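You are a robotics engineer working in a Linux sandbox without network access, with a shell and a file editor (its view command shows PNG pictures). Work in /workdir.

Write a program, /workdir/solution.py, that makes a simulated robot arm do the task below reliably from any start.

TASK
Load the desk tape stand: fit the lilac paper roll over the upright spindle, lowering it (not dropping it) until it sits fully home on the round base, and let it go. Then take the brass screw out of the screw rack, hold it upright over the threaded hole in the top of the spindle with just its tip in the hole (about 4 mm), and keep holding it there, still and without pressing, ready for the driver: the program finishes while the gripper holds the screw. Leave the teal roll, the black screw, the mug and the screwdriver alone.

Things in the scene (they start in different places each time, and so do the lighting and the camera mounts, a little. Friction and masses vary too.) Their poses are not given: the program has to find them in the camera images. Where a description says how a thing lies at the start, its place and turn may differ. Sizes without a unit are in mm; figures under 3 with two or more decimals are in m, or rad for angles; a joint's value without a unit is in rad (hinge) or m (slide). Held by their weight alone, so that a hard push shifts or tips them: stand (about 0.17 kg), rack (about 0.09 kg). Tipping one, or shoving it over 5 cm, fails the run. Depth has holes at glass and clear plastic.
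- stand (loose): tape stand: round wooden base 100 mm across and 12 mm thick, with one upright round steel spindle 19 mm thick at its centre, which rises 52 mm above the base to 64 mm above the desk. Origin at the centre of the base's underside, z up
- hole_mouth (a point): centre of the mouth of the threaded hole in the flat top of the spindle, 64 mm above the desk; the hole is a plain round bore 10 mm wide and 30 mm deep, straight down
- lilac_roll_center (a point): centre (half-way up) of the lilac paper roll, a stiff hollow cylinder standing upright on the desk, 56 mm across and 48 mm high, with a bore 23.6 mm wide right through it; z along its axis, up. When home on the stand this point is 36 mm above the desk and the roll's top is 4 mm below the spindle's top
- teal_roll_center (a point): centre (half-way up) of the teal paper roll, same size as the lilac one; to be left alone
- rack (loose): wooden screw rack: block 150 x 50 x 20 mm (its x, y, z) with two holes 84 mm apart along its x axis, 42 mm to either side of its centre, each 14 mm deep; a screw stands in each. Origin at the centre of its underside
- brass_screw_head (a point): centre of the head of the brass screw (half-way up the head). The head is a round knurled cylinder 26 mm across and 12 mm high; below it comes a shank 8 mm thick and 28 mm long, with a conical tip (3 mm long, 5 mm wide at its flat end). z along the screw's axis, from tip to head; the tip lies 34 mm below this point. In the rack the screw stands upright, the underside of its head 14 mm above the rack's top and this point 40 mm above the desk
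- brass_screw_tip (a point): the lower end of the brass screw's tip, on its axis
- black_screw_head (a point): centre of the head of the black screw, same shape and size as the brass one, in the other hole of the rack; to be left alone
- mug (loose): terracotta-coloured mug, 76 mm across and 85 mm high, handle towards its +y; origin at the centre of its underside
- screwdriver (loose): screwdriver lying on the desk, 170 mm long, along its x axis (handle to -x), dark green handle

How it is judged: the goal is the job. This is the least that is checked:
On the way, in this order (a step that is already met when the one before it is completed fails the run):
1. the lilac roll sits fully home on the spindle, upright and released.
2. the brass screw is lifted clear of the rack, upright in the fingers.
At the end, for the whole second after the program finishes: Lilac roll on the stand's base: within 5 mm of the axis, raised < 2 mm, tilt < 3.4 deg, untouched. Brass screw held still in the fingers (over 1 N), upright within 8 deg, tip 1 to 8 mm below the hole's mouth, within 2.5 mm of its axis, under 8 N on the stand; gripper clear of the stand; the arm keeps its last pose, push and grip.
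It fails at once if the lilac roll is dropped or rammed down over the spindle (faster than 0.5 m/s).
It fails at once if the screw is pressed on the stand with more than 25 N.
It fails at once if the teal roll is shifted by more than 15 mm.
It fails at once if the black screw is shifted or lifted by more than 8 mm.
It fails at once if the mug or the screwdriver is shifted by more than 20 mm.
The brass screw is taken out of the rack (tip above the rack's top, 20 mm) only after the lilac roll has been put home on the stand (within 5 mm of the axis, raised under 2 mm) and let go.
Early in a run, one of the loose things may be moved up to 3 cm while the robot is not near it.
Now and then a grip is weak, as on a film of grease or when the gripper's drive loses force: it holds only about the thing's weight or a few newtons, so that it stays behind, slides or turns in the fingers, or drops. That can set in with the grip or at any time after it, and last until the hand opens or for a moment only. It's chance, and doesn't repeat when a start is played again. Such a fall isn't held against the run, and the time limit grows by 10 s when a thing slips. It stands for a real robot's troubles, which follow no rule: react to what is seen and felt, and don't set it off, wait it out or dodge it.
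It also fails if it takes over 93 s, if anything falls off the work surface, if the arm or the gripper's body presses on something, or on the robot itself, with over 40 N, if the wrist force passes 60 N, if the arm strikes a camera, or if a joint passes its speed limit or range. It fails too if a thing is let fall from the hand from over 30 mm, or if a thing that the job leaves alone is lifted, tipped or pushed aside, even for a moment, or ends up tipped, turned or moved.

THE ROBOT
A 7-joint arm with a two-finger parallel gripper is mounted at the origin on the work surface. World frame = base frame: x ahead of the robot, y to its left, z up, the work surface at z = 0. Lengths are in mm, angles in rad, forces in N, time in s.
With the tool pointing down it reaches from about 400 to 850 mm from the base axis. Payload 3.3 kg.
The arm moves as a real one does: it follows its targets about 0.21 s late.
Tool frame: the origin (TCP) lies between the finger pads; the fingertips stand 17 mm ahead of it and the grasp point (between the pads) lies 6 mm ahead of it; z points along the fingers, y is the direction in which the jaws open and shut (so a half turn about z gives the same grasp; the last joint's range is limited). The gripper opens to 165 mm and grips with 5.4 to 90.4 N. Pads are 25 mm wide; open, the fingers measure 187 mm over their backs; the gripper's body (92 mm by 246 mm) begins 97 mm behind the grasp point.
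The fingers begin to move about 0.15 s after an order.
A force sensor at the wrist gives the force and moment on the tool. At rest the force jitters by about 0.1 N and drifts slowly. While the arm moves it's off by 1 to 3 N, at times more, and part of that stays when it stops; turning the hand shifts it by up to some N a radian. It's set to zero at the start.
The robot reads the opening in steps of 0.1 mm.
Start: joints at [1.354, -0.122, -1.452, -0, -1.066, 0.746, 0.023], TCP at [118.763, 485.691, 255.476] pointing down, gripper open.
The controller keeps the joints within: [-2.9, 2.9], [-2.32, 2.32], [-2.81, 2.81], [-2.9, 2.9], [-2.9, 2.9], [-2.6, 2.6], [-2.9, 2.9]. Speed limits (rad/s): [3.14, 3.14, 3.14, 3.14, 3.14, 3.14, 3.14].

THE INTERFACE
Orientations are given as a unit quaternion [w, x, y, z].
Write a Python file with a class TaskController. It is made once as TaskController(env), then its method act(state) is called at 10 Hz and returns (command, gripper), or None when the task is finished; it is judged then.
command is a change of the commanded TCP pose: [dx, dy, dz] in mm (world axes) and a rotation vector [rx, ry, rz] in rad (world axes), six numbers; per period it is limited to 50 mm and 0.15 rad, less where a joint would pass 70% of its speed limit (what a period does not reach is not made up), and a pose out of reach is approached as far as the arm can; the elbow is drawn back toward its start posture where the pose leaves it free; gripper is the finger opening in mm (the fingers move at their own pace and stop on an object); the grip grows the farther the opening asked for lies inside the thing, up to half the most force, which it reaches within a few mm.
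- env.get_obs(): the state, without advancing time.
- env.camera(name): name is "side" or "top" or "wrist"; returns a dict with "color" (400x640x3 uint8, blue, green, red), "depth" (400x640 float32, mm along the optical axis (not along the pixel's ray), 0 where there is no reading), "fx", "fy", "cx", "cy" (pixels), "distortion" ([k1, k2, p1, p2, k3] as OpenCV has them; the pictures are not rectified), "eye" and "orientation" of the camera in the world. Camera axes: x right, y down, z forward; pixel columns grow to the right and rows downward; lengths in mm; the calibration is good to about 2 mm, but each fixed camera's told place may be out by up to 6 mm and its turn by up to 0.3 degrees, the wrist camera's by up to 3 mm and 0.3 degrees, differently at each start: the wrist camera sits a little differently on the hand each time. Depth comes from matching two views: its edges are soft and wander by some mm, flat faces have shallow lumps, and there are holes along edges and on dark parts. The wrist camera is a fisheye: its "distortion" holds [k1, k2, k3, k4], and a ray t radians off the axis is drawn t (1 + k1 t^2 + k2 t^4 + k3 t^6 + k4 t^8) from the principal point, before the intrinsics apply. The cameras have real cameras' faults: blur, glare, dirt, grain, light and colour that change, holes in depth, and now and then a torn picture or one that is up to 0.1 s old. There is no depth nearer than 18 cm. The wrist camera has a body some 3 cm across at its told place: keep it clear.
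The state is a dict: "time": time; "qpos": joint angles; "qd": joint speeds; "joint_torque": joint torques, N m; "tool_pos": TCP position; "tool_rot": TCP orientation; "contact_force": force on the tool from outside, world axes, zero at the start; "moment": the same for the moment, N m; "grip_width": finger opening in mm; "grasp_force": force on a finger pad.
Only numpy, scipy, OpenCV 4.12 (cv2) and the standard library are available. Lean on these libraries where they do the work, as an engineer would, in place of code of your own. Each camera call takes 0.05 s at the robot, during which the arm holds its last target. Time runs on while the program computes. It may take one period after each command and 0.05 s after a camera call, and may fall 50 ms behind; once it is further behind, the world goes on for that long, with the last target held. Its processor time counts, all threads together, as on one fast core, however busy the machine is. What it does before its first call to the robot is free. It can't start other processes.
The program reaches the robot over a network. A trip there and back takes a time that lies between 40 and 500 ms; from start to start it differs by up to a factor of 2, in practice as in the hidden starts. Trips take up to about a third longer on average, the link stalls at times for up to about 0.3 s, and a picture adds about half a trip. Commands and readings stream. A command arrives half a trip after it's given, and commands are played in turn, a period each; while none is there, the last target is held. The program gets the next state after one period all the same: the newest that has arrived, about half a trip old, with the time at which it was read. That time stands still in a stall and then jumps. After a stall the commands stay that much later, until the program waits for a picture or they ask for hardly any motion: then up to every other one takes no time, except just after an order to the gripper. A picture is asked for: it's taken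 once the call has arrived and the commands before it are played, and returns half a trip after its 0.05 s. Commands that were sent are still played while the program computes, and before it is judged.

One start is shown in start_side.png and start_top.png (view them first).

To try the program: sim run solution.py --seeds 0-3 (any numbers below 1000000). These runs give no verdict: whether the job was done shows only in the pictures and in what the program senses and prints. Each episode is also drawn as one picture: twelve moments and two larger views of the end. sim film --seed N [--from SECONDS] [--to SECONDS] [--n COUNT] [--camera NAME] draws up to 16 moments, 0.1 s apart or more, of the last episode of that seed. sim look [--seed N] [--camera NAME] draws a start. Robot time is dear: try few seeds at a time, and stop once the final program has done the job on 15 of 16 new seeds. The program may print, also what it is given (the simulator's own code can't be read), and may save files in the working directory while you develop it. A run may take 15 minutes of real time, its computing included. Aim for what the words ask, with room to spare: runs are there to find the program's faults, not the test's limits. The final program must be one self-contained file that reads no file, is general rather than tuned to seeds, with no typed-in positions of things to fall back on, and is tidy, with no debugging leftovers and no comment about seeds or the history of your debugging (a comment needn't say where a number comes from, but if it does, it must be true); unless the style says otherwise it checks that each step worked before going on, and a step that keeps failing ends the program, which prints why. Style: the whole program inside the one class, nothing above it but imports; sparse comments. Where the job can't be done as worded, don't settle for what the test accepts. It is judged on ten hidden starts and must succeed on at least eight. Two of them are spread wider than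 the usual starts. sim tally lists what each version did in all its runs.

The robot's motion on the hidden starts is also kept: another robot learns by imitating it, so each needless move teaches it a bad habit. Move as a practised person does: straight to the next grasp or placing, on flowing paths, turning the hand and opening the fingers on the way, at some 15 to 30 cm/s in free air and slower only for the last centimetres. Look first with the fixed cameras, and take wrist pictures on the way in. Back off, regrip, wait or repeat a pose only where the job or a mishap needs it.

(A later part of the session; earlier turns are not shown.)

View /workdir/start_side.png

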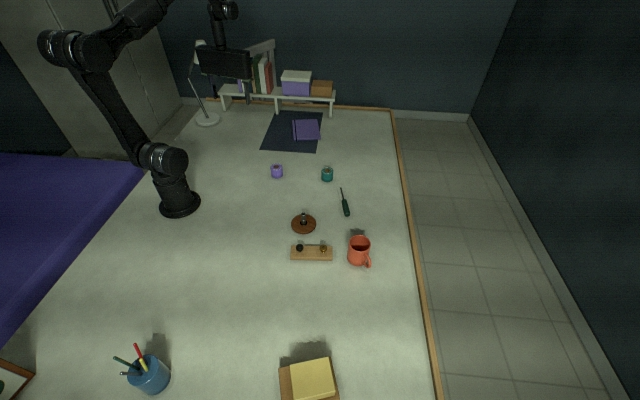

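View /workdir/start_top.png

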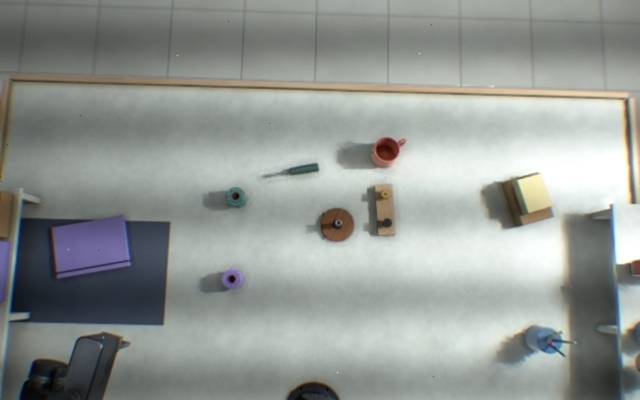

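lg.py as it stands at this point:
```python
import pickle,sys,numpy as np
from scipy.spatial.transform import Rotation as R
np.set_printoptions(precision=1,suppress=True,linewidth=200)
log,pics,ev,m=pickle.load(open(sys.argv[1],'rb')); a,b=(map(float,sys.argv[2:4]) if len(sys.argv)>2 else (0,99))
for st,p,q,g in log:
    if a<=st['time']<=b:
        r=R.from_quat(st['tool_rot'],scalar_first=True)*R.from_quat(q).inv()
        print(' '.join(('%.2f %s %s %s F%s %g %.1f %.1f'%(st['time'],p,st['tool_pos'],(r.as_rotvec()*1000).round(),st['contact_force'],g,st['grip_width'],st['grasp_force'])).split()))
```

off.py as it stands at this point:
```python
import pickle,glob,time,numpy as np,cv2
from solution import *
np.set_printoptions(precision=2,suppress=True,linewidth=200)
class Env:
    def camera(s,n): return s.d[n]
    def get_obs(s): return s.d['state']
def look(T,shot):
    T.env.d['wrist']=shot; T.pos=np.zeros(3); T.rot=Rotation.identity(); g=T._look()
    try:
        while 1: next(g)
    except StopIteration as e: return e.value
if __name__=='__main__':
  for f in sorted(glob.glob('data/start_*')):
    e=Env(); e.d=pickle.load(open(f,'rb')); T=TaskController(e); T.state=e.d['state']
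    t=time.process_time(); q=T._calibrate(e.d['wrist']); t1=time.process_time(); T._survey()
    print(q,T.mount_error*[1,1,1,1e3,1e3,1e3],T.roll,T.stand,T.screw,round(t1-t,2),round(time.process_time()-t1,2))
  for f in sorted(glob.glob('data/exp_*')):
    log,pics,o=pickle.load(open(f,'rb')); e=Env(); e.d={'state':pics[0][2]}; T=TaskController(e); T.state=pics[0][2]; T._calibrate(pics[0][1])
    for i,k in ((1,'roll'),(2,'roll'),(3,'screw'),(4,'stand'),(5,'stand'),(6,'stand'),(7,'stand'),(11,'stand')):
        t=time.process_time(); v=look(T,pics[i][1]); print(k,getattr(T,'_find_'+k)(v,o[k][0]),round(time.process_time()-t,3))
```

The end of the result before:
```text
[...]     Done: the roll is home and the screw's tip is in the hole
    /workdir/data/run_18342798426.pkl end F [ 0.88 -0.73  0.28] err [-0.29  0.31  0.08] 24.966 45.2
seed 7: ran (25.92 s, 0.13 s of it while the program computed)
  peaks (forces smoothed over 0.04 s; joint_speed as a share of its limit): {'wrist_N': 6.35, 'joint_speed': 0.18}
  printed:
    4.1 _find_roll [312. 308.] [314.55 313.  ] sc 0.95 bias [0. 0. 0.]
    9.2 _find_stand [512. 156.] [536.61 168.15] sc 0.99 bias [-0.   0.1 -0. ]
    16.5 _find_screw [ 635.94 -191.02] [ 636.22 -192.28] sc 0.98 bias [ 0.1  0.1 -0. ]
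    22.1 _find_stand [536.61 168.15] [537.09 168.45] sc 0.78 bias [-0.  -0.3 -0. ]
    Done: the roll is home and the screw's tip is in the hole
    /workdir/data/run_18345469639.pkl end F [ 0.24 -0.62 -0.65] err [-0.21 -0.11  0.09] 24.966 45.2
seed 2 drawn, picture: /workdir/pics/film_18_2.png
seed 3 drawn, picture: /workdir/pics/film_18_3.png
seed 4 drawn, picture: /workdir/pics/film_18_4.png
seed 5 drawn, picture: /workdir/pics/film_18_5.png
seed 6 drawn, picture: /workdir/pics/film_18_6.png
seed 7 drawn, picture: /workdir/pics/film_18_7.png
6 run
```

```bash
cd /workdir; python3 lg.py data/run_18296259477.pkl 17.5 30;  python3 lg.py data/run_18289006218.pkl 11 16.5 | tail -32
```

View /workdir/pics/film_18_2.png

```text
17.52 [ 474.8 -144.8 50.3] [ 458.7 -131.9 118.8] [ 0. 0. -0.] F[-1.2 0.1 0.7] 48 48.0 0.0
17.62 [ 474.8 -144.8 47. ] [ 466.5 -137.9 109.9] [-1. -4. -1.] F[ 1.4 -1.3 0.8] 48 48.0 0.0
17.71 [ 474.8 -144.8 45. ] [ 471.5 -143.1 100.4] [-1. -5. -4.] F[-0.8 -1.7 0.5] 48 48.0 0.0
17.82 [ 474.8 -144.8 44. ] [ 474.7 -145.4 86.3] [-1. -5. -5.] F[ 0.2 -1. 0.3] 48 48.0 0.0
17.92 [ 474.8 -144.8 44. ] [ 474.9 -145.6 73.2] [-1. -2. -3.] F[-0.8 -1.2 -0.3] 48 48.0 0.0
18.02 [ 474.8 -144.8 44. ] [ 474.7 -145.5 62. ] [-0. -0. -3.] F[-1.2 -1.5 0.2] 48 48.0 0.0
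18.12 [ 474.8 -144.8 44. ] [ 474.7 -145.5 55. ] [-0. -0. -2.] F[-0.6 -0.2 -0.2] 16 48.0 0.0
18.23 [ 474.8 -144.8 44. ] [ 474.8 -145.6 50.3] [-0. -0. -2.] F[-0.2 -0.6 -0.1] 16 48.0 0.0
18.32 [ 474.8 -144.8 44. ] [ 474.8 -145.6 47.2] [-0. -0. -2.] F[-0.5 -0.4 0.2] 16 48.0 0.0
18.42 [ 474.8 -144.8 44. ] [ 474.8 -145.6 45.6] [-0. -0. -2.] F[-1. -0.6 -0.1] 16 48.0 0.0
18.51 [ 474.8 -144.8 44. ] [ 474.8 -145.5 44.8] [-0. -0. -2.] F[-0.7 -0.2 -0.3] 16 48.0 0.0
18.62 [ 474.8 -144.8 44. ] [ 474.9 -145.3 44.4] [-0. -0. -1.] F[-1. -0.5 -0. ] 16 48.0 0.0
18.73 [ 474.8 -144.8 44. ] [ 474.9 -145.2 44.2] [-0. -0. -1.] F[-0.7 -0.4 0.2] 16 31.6 0.0
18.82 [ 474.8 -144.8 46.1] [ 474.9 -145.1 44.2] [-0. -0. -1.] F[-0.8 -0.5 0.4] 16 25.0 45.2
18.91 [ 474.8 -144.8 51.8] [ 474.9 -145.1 44.2] [-0. -0. -1.] F[-0.8 -0.5 0.5] 16 25.0 45.2
18.97 [ 474.8 -144.8 61.7] [ 474.9 -145. 44.1] [-0. -0. -1.] F[-0.7 0.1 0.3] 16 25.4 14.1
18.97 [ 474.8 -144.8 76. ] [ 474.9 -145. 44.1] [-0. -0. -1.] F[-0.7 0.1 0.3] 16 25.4 14.1
19.22 [ 474.8 -144.8 90.7] [ 474.9 -144.5 44. ] [-0. 0. 0.] F[-0.9 -0.4 -0. ] 16 25.9 2.0
19.32 [ 475.4 -143.9 100.9] [ 474.9 -144.5 44. ] [-0. 0. -1.] F[-0.8 -0.4 0.2] 16 25.9 2.0
19.42 [ 478.4 -139.2 108.9] [ 474.7 -144.5 44. ] [ 0. 1. -3.] F[-0.3 -0.7 -1. ] 16 25.9 2.0
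19.51 [ 484.4 -129.7 116.2] [ 473.1 -144. 46.7] [ 1. 5. -8.] F[-0.8 -0.7 -2.3] 16 25.0 45.2
19.62 [ 493.4 -115.6 122.3] [ 473.5 -144.2 56.7] [ 1. 4. -13.] F[-0.4 -1.1 -2.1] 16 25.0 45.2
19.70 [505. -97.3 127.2] [ 474.2 -144.5 66. ] [ 1. 2. -20.] F[-1.1 -0.6 -1.2] 16 25.0 45.2
19.82 [518.9 -75.5 130.7] [ 475.4 -145. 82.9] [ -0. -1. -27.] F[-0.5 -0.5 -0.1] 16 25.0 45.2
19.92 [532.7 -53.7 132.9] [ 475.9 -145. 93.7] [ -0. -1. -35.] F[-1.7 -0.1 -0.8] 16 25.0 45.2
20.02 [544.5 -35.1 134.1] [ 477.3 -140.9 103.9] [ 0. 2. -41.] F[-1.3 -1.4 0.1] 16 25.0 45.2
20.12 [554. -20.3 134.6] [ 481.6 -133.8 111.9] [ 0. 1. -45.] F[-1. -1. -0.2] 16 25.0 45.2
20.19 [561. -9.1 134.9] [ 487.7 -125.6 117.7] [ -0. -1. -48.] F[-0.6 -1.1 0.2] 16 25.0 45.2
20.32 [565.8 -1.6 135. ] [ 499.1 -106.3 124.7] [ -0. 1. -47.] F[-1. -1.7 0.1] 16 25.0 45.2
20.42 [568.7 3. 135. ] [511.1 -87.5 129. ] [ -0. 1. -45.] F[-1.5 -1.1 0.1] 16 25.0 45.2
20.51 [570.5 5.8 135. ] [523.1 -69.1 131.9] [ -0. 1. -42.] F[-2.2 -0.3 -1. ] 16 25.0 45.2
20.62 [571.6 7.5 135. ] [537.3 -47.5 134. ] [ -0. -3. -35.] F[-0.4 0.8 -0.6] 16 25.0 45.2
20.72 [572. 8.2 135. ] [548. -29.7 135.1] [ 0. -4. -24.] F[ 0. 0.5 -0.7] 16 25.0 45.2
20.82 [572. 8.2 135. ] [556.4 -15.8 135.4] [ 1. -2. -18.] F[-1.5 0. -0.1] 16 25.0 45.2
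20.92 [572. 8.2 135. ] [561.7 -7.5 135.3] [ 1. -1. -14.] F[-0.3 -0. 0. ] 16 25.0 45.2
21.02 [573.6 8.8 134.8] [565.8 -1.2 135.1] [ 1. -1. -9.] F[ 0.1 0.6 -0.1] 16 25.0 45.2
21.66 [578.1 11.5 134.3] [571.9 7.7 135. ] [-0. -0. -1.] F[-0.7 -0.7 -0.4] 16 25.0 45.2
21.75 [585.8 16.1 133.2] [571.9 7.7 135. ] [-0. -0. -0.] F[-0.8 -0.7 -0.5] 16 25.0 45.2
21.86 [596.9 22.7 130.9] [572. 7.8 135. ] [-0. -0. -0.] F[-0.7 -0.7 -0.4] 16 25.0 45.2
21.96 [608.4 29.5 126.6] [572. 7.9 135. ] [-0. 0. -0.] F[-0.7 -1. -0.5] 16 25.0 45.2
22.06 [615.6 33.8 121.2] [572. 8.3 134.9] [-0. 4. -1.] F[-1.6 -1.1 0.2] 16 25.0 45.2
22.17 [618.5 35.5 115.2] [576.2 9.2 134.5] [-0. 3. -3.] F[-1.5 -0.8 0.2] 16 25.0 45.2
22.26 [618.6 35.6 108.9] [582.3 12.2 133.8] [-1. 2. -6.] F[-1.3 -1.7 -0.4] 16 25.0 45.2
22.36 [618.6 35.6 105.2] [591.3 17.9 132. ] [-1. 0. -5.] F[-0.6 -0.6 -0.1] 16 25.0 45.2
22.47 [618.6 35.6 103. ] [602.7 24.7 128.8] [-0. -4. -2.] F[ 0. -0.9 -1.2] 16 25.0 45.2
22.55 [618.6 35.6 101. ] [608.8 29.6 125.7] [-0. -4. 0.] F[-0.1 -0.5 -0.4] 16 25.0 45.2
22.67 [618.6 35.6 99.5] [614.3 34.6 119.8] [-0. -1. 4.] F[-0.2 -0.6 -0.5] 16 25.0 45.2
22.76 [618.6 35.6 98.2] [616.1 35.6 114.8] [-0. 1. 4.] F[-1.4 -0.9 -1. ] 16 25.0 45.2
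22.87 [618.6 35.6 98.2] [619.1 35.9 111.2] [-0. -2. 3.] F[-0.3 -0.6 -0.5] 16 25.0 45.2
22.94 [618.6 35.6 98.2] [619.9 36. 108.7] [ 0. -3. 2.] F[-0.6 -0.7 -0.7] 16 25.0 45.2
23.03 [618.6 35.6 98.2] [619.5 36. 105.5] [-0. -2. 1.] F[-1. -0.7 -0.5] 16 25.0 45.2
23.17 [618.6 35.6 103. ] [619.2 35.9 103. ] [-0. -1. 1.] F[-0.8 -0.7 6. ] 16 25.0 45.2
23.25 [618.6 35.6 103. ] [619.2 35.9 102.6] [-0. -1. 1.] F[-1.3 -0.5 9.6] 16 25.0 45.2
23.36 [618.6 35.6 103. ] [619.4 35.9 102.4] [-0. -2. 1.] F[-2. -0.3 11.8] 16 25.0 45.2
23.46 [618.6 35.6 105. ] [619.4 35.9 102.4] [-0. -2. 1.] F[-2.4 -0.5 12.6] 16 25.0 45.2
23.56 [618.6 35.6 110.5] [619.4 35.9 102.4] [-0. -2. 1.] F[-2.4 -0.7 12.6] 16 25.0 45.2
23.66 [618.2 35.6 118.7] [619.4 35.9 102.4] [-0. -2. 1.] F[-2.2 -0.6 12.5] 16 25.0 45.2
23.77 [614.2 35.3 125.3] [619.3 35.9 102.5] [-0. -1. 0.] F[-1.6 -0.5 9.9] 16 25.0 45.2
23.85 [605.4 34.8 130.5] [619.2 35.9 102.6] [-0. -1. 0.] F[-1.1 -0.8 8.3] 16 25.0 45.2
23.97 [592.9 34.1 133.6] [619.2 35.9 103. ] [-0. -1. 0.] F[-1. -0.7 3.4] 16 25.0 45.2
24.05 [583.5 33.6 134.6] [618.7 35.9 104. ] [-0. 0. 0.] F[-0.4 -0.9 -1.1] 16 25.0 45.2
24.16 [577.6 33.2 134.9] [616.7 35.7 108.7] [-1. 6. 0.] F[-0.7 -0.5 -1.4] 16 25.0 45.2
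24.24 [574. 33. 135.] [616.5 35.7 114.8] [-0. 2. -0.] F[ 0.3 -0.6 -0.2] 16 25.0 45.2
24.34 [571.8 32.9 135. ] [613.2 35.5 123.1] [-0. -1. -0.] F[-1.2 -1. -0.5] 16 25.0 45.2
24.45 [570.6 32.8 135. ] [605.2 34.9 130.6] [ 0. -3. -1.] F[-0.7 -0.7 -0. ] 16 25.0 45.2
24.56 [570.6 32.8 135. ] [593.8 34. 133.7] [-0. -0. -1.] F[-0.2 -1.6 0.2] 16 25.0 45.2
24.66 [570.6 32.8 135. ] [584.2 33.3 134.7] [-0. 3. -1.] F[-1. -1. -0.6] 16 25.0 45.2
24.75 [572.5 32.9 134.8] [579.3 32.9 135.1] [-0. 2. -1.] F[-1.2 -0.5 -1. ] 16 25.0 45.2
25.42 [577.2 33.2 134.3] [570.7 32.9 134.9] [-0. -0. -0.] F[-0.6 -0.5 -0.8] 16 25.0 45.2
25.52 [585.4 33.7 133.1] [570.7 32.9 135. ] [-0. -0. -0.] F[-0.6 -0.5 -0.8] 16 25.0 45.2
25.60 [597. 34.5 130.6] [570.7 32.9 135. ] [ 0. -0. -0.] F[-0.6 -0.6 -0.7] 16 25.0 45.2
25.71 [608.7 35.2 126.2] [570.7 32.9 135. ] [-0. -0. -0.] F[-0.7 -0.5 -0.7] 16 25.0 45.2
25.82 [615.6 35.6 120.7] [570.8 32.9 134.7] [-0. 0. 0.] F[-1.3 -0.4 -0.5] 16 25.0 45.2
25.92 [618.2 35.8 114.6] [573. 33.1 134.1] [-0. 2. 0.] F[-0.8 -1.1 -1.2] 16 25.0 45.2
26.02 [618.3 35.8 108.7] [579.5 33.6 133.7] [-0. 1. 0.] F[-1.6 -0.6 -0.2] 16 25.0 45.2
26.11 [618.3 35.8 105.2] [588.1 34.3 132.4] [ 0. -0. 0.] F[-1.3 -1.3 0.2] 16 25.0 45.2
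26.23 [618.3 35.8 103. ] [600.5 35.2 128.7] [ 0. -2. 0.] F[-1.5 -0.1 -0.7] 16 25.0 45.2
26.32 [618.3 35.8 101. ] [609.7 35.9 124.5] [ 0. -5. 1.] F[-0.3 -0.5 -0.5] 16 25.0 45.2
26.41 [618.3 35.8 99.5] [614.1 36.3 119.4] [ 0. -3. 1.] F[ 0.1 -0.3 -0.4] 16 25.0 45.2
26.52 [618.3 35.8 98.2] [615.9 36.3 113.6] [-0. 1. 1.] F[-0.8 -0.6 -1.1] 16 25.0 45.2
26.61 [618.3 35.8 98.2] [618.1 36.2 110.9] [ 0. -1. 1.] F[-0.4 -0.3 -0.4] 16 25.0 45.2
26.70 [618.3 35.8 98.2] [619.8 36.2 108. ] [ 0. -4. 0.] F[-0.5 -0.3 -0.7] 16 25.0 45.2
26.82 [618.3 35.8 98.2] [619.1 36. 104.1] [ 0. -2. 0.] F[-0.9 -0.6 0.1] 16 25.0 45.2
26.93 [618.3 35.8 102.8] [618.9 35.9 102.8] [ 0. -1. 0.] F[-1.1 -0.5 6. ] 16 25.0 45.2
27.02 [618.3 35.8 102.8] [618.9 35.9 102.4] [ 0. -2. 0.] F[-1.5 -0.5 9.6] 16 25.0 45.2
27.10 [618.3 35.8 102.8] [618.5 35.9 101.3] [ 0. -1. 0.] F[-1. 0.3 -0.4] 16 25.0 45.2
27.22 [618.3 35.8 102.8] [617.7 35.8 98.6] [-0. 2. 0.] F[-0.5 -0.3 -1.1] 16 25.0 45.2
27.30 [618.3 35.8 102.8] [617.7 35.8 98.1] [-0. 2. -0.] F[-1. -0.4 -0.5] 16 25.0 45.2
27.43 [618.3 35.8 102.8] [617.7 35.8 98.2] [-0. 2. -0.] F[-1.1 -0.4 -0.3] 16 25.0 45.2
13.32 [650.7 95.7 68.2] [650.8 95.6 93.3] [ 0. 0. -1.] F[-0.1 1.6 -0.7] 46 54.9 45.2
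13.42 [650.7 95.7 63. ] [650.9 95.6 92.7] [ 0. -0. -1.] F[ 0. 1.6 -0.9] 46 54.9 45.2
13.52 [650.7 95.7 61.8] [651. 95.6 91.8] [ 0. -1. -1.] F[ 0.1 1.2 -0.6] 46 54.9 45.2
13.62 [650.7 95.7 59.7] [651.1 95.6 89.7] [ 0. -1. -1.] F[-0.3 1.8 -1. ] 46 54.9 45.2
13.72 [650.7 95.7 56.7] [651. 95.6 86.1] [ 0. -0. -1.] F[-0.2 1.3 -1. ] 46 54.9 45.2
13.82 [650.7 95.7 55. ] [650.9 95.6 81.6] [ 0. -0. -1.] F[ 0.4 0.8 -1.3] 46 54.9 45.2
13.93 [650.7 95.7 53.5] [650.9 95.5 76.2] [ 0. 0. -0.] F[ 0. 1.2 -1. ] 46 54.9 45.2
14.01 [650.7 95.7 52.3] [650.9 95.5 72. ] [ 0. 0. -0.] F[-0.2 1.7 -0.3] 46 54.9 45.2
14.12 [650.7 95.7 52.3] [650.7 95.5 66.8] [-0. 0. -0.] F[ 0.5 1.7 -1.6] 46 54.9 45.2
14.22 [650.7 95.7 52.3] [650.7 95.5 63.7] [-0. 0. -0.] F[ 0. 1.4 -1.3] 46 54.9 45.2
14.32 [650.7 95.7 52.3] [651. 95.5 61.3] [ 0. -0. -0.] F[-0.1 1.4 -1.3] 46 54.9 45.2
14.43 [650.7 95.7 52.3] [651. 95.5 58.6] [ 0. -0. -0.] F[ 0.3 0.9 -0.8] 46 54.9 45.2
14.49 [650.7 95.7 52.3] [650.9 95.5 57.1] [ 0. -0. -1.] F[-0.2 0.9 -0.6] 46 54.9 45.2
14.62 [650.7 95.7 52.3] [650.9 95.5 54.8] [ 0. -0. -0.] F[ 0. 1.3 -0.6] 46 54.9 45.2
14.70 [650.7 95.7 52.3] [650.9 95.5 53.7] [ 0. -0. -0.] F[-0.3 1.3 -1.3] 76 54.9 45.2
14.80 [650.7 95.7 52.3] [650.8 95.5 53.5] [-0. 0. -0.] F[0. 1.1 1.8] 76 54.9 45.2
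14.93 [650.7 95.7 52.3] [650.8 95.5 53.5] [-0. 0. -0.] F[-0.8 1. 3.6] 76 54.9 45.2
15.01 [650.7 95.7 54.5] [650.8 95.5 53.5] [-0. 0. -0.] F[-1.5 0.8 5. ] 76 54.9 45.2
15.12 [650.7 95.7 60.1] [651. 95.5 53.5] [-0. -0. 3.] F[-1.6 0.8 5.5] 76 54.9 45.2
15.22 [650.7 95.7 69.9] [651. 95.5 53.5] [-0. -0. 3.] F[-1.7 0.8 5.6] 76 54.9 45.2
15.32 [650.7 95.7 83.8] [651. 95.5 53.5] [-0. -0. 3.] F[-1.9 0.7 5.7] 76 54.9 45.2
15.41 [650.7 95.6 95.6] [652.2 95.6 52.6] [ 0. -3. 2.] F[ 0. 1. -0.1] 48 65.7 0.0
15.52 [649.1 91.9 103.2] [652.4 95.6 51.9] [ 0. -4. 10.] F[-0.1 1. -0.1] 48 74.9 0.0
15.59 [645.5 83.2 109.1] [652. 95.5 51.9] [ 0. -3. 26.] F[0. 1.2 0.2] 48 75.8 0.0
15.72 [639.8 69.8 114.4] [651. 95.4 51.7] [-0. -0. 48.] F[ 0.6 1. -0.4] 48 76.0 0.0
15.82 [632.3 51.9 118.9] [648.7 95. 54.3] [-1. 6. 76.] F[-0.5 1.2 -1.7] 48 76.0 0.0
15.92 [623.1 29.9 122.9] [648. 94.9 62. ] [ -1. 9. 110.] F[-0.4 0.7 -1.3] 48 76.0 0.0
15.98 [612.8 5.5 126. ] [649.2 95.1 69.9] [ -1. 6. 148.] F[-0.5 0.5 -1. ] 48 76.0 0.0
16.12 [602.6 -19. 128.4] [652.1 95.6 87.6] [ -0. -3. 189.] F[ 1. 1.2 -0.3] 48 61.6 0.0
16.23 [592.3 -43.4 130.2] [650.1 95.1 97.3] [ 0. -3. 230.] F[-0.4 3.3 0.2] 48 49.7 0.0
16.32 [582. -68. 131.6] [647.5 89. 104.5] [ 0. -2. 266.] F[ 0. 1.7 -1. ] 48 48.2 0.0
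16.40 [571.7 -92.5 132.7] [645.6 80.3 111.2] [ 0. -5. 298.] F[1.3 2.2 0.5] 48 48.0 0.0
```

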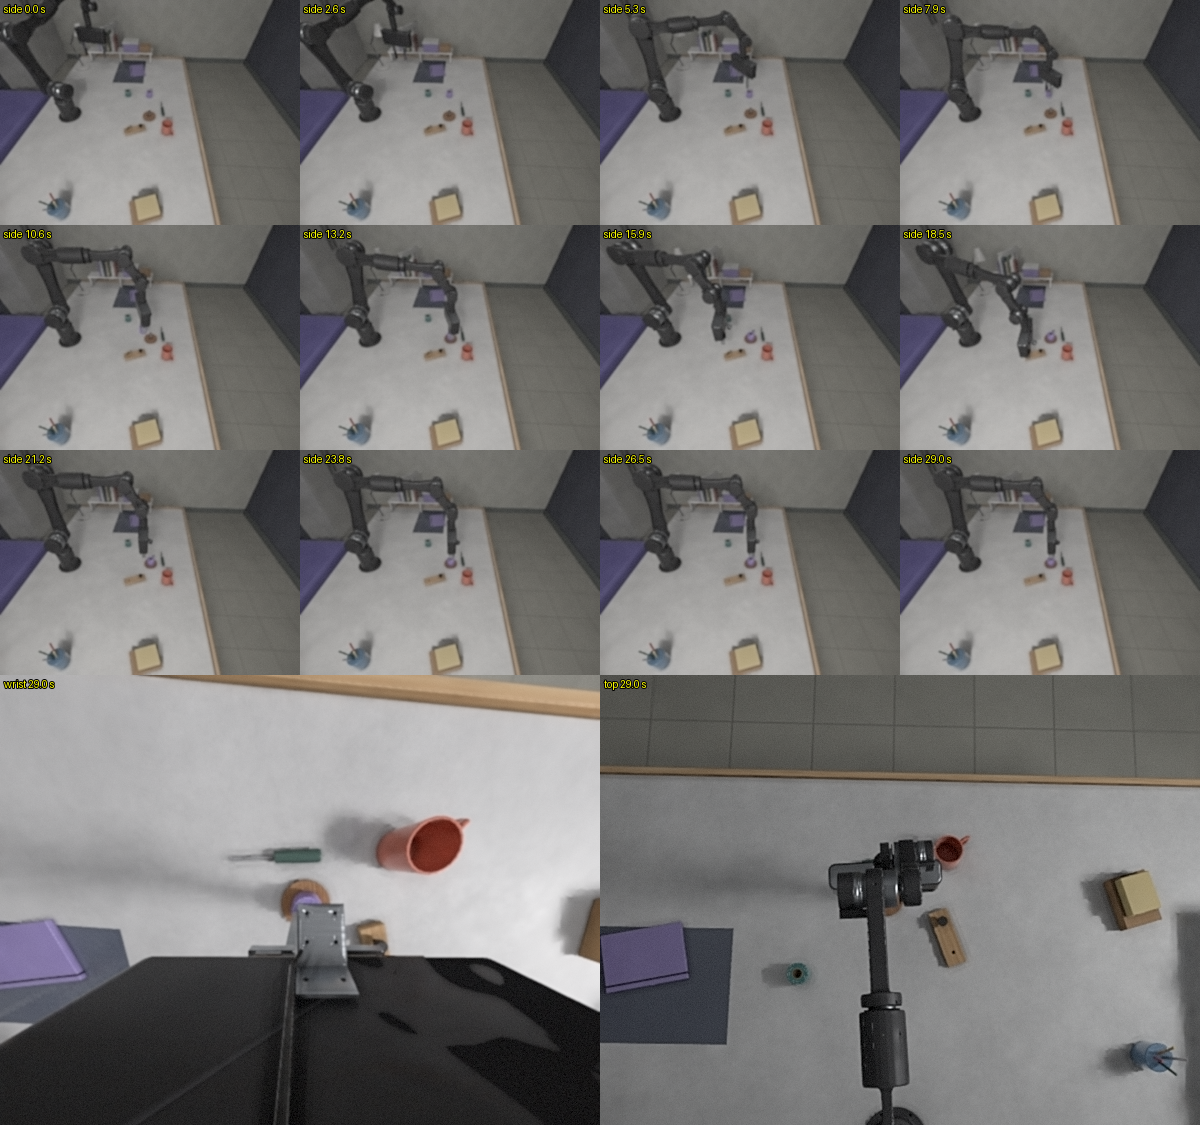

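```bash
cd /workdir; cat > an.py <<'E'
from off import *
log,pics,ev,m=pickle.load(open('data/run_18296259477.pkl','rb'))
for st,p,q,g in log:
    if 22.9<st['time']<24.1: print(round(st['time'],2),st['contact_force'],st['moment']*1000)
for f in sorted(glob.glob('data/run_*')):
    log,pics,ev,m=pickle.load(open(f,'rb')); e=Env(); e.d={'state':pics[0][2]}; T=TaskController(e); T.mount_error=m; T.state=pics[0][2]; T._resync=lambda:0
    print(f,m*[1,1,1,1e3,1e3,1e3])
    for k,i,r in ev:
        if k=='_find_stand':
            v=look(T,pics[i][1]); Rt=T._rotation(pics[i][2]['tool_rot']).inv()
            a=T._fit_circle(v,r,9,64,(-.3,-.3,-.3),(2,1.5)); b=T._fit_circle(v,r,5.3,64,(.3,.3,.3),(2,1.5))
            print('  ',r,Rt.apply(np.r_[r,0]-pics[i][2]['tool_pos'])[:2],*[None if x is None else Rt.apply(np.r_[x-r,0])[:2] for x in (a,b)])
E
python3 an.py
cat > fk.py <<'E'
import pickle,glob,numpy as np
from scipy.spatial.transform import Rotation as R
from scipy.optimize import least_squares
np.set_printoptions(precision=3,suppress=True,linewidth=200)
S=[l[0] for f in glob.glob('data/run_*')+glob.glob('data/exp_*') for l in pickle.load(open(f,'rb'))[0][::6]]
q=np.array([s['qpos'] for s in S]); P=np.array([s['tool_pos'] for s in S]); Rr=R.from_quat([s['tool_rot'] for s in S],scalar_first=True)
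print(q.min(0),q.max(0))
def rot(x,q):
    r=R.identity(len(q)); rs=[r]
    for i in range(7):
        w=x[3*i:3*i+3]; r=r*R.from_rotvec(np.outer(q[:,i],w/np.linalg.norm(w))); rs.append(r)
    return rs,r*R.from_rotvec(x[21:24])
best=None; rng=np.random.default_rng(0)
for t in range(12):
    x=rng.normal(size=24); x[:3]=[0,0,1]
    r=least_squares(lambda x:np.r_[(rot(x,q[::5])[1]*Rr[::5].inv()).as_rotvec().ravel(),1e-2*(np.linalg.norm(x[:21].reshape(7,3),axis=1)-1)],x,max_nfev=80)
    if best is None or r.cost<best.cost: best=r
print(best.cost,best.x.reshape(8,3))
pickle.dump((best.x,q,P),open('data/fk.pkl','wb'))
E
python3 fk.py
```

```text
22.94 [-0.55 -0.67 -0.65] [  1.63 -17.66  14.67]
23.03 [-1.04 -0.72 -0.49] [ 8.14 12.64 11.2 ]
23.17 [-0.84 -0.68  5.97] [21.12  0.59  9.19]
23.25 [-1.27 -0.51  9.58] [ 16.79 137.83  10.2 ]
23.36 [-1.98 -0.3  11.81] [  3.2  283.62   2.09]
23.46 [-2.35 -0.51 12.59] [ -2.93 347.69  14.87]
23.56 [-2.38 -0.66 12.63] [ -3.5  355.01  16.59]
23.66 [-2.22 -0.56 12.45] [  2.8  317.8   10.74]
23.77 [-1.58 -0.49  9.92] [ 15.39 146.94   8.88]
23.85 [-1.05 -0.78  8.27] [20.68 24.73 20.43]
23.97 [-1.04 -0.72  3.38] [ 14.21 -19.06   9.16]
24.05 [-0.41 -0.9  -1.14] [  6.28 -22.83  16.57]
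data/run_18169036216.pkl [-0.68 -0.91  0.29  0.23 -0.62  0.3 ]
   [536.37  24.18] [-48.87 -22.07] [ 0.1  -0.88] [ 0.26 -1.49]
   [537.31  24.16] [-48.14  25.01] [-0.12 -0.13] [ 0.25 -0.1 ]
   [536.89  24.46] [-46.96  -1.11] [-0.21 -0.11] [ 0.12 -0.78]
   [536.79  24.45] [-47.39  -1.52] [-0.31 -0.33] [ 0.06 -0.6 ]
   [536.87  24.45] [-47.46  -1.26] [-0.2  -0.22] [ 0.15 -0.65]
data/run_18173821106.pkl [ 1.84 -0.57 -0.03  0.15 -0.17  0.64]
   [499.25 156.39] [-48.1 -19.2] [0.43 0.06] [ 1.24 -0.18]
   [499.57 156.42] [-47.7   24.79] [ 0.3  -0.16] [ 0.75 -0.22]
   [499.05 156.56] [-46.7  -1.5] [ 0.29 -0.26] [ 0.66 -0.38]
   [499.28 156.42] [-47.39  -2.16] [0.44 0.  ] [ 0.94 -0.18]
   [499.2  156.43] [-47.09  -1.8 ] [ 0.33 -0.08] [ 0.82 -0.21]
data/run_18286941981.pkl [-0.54  2.75 -0.94 -0.25 -1.45 -0.93]
   [637.18  47.97] [-50.21 -21.68] [ 0.92 -0.23] [ 1.07 -0.69]
   [638.05  47.8 ] [-48.91  25.49] [-0.02 -0.52] [ 0.48 -0.41]
data/run_18289006218.pkl [ 0.03  1.79 -2.22 -0.15 -0.93  0.33]
   [650.46  95.75] [-55.18 -24.01] [ 0.31 -0.66] [ 0.45 -0.99]
   [650.82  95.79] [-48.06  25.66] [-0.1  -0.42] [ 0.34 -0.31]
data/run_18289372414.pkl [ 0.11  0.52  0.92 -0.01 -0.82 -0.7 ]
   [553.75  80.09] [-48.93 -16.56] [ 0.02 -0.72] [ 0.16 -1.04]
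   [554.18  80.27] [-48.43  25.52] [-0.09 -0.54] [ 0.21 -0.47]
data/run_18296259477.pkl [-0.31 -1.3  -1.09  0.09 -2.03 -2.79]
   [618.49  35.89] [-57.71   1.11] [ 0.72 -0.34] [ 0.65 -0.88]
   [618.53  35.9 ] [-48.25  25.7 ] [-0.18 -0.55] [ 0.39 -0.24]
   [618.22  36.08] [-47.57   0.54] [ 0.11 -0.66] [ 0.52 -0.64]
data/run_18342798426.pkl [-0.75 -0.03  1.79  0.15 -0.99  0.33]
   [454.28 -48.83] [-47.34 -21.33] [-0.34 -0.56] [-0.05 -0.9 ]
   [454.83 -49.1 ] [-48.34  25.24] [ 0.03 -0.04] [0.02 0.16]
data/run_18345469639.pkl [ 0.73  0.29  0.44  0.12 -0.94 -0.28]
   [536.61 168.15] [-74.24 -32.7 ] [ 0.34 -0.43] [ 0.32 -0.86]
   [537.09 168.45] [-48.77  25.78] [-0.03 -0.25] [ 0.34 -0.17]
[-0.459 -0.418 -1.935 -0.018 -1.131  0.429 -1.355] [ 1.354  0.468 -1.114  0.004 -0.772  0.781  1.4  ]
1.0423364172446814e-26 [[-0.    -0.     1.   ]
 [-0.     1.    -0.   ]
 [ 0.    -1.    -0.   ]
 [ 0.     0.     1.   ]
 [ 0.    -1.    -0.   ]
 [-0.     1.    -0.   ]
 [ 0.    -0.     1.   ]
 [-0.759  0.004 -6.237]]
```

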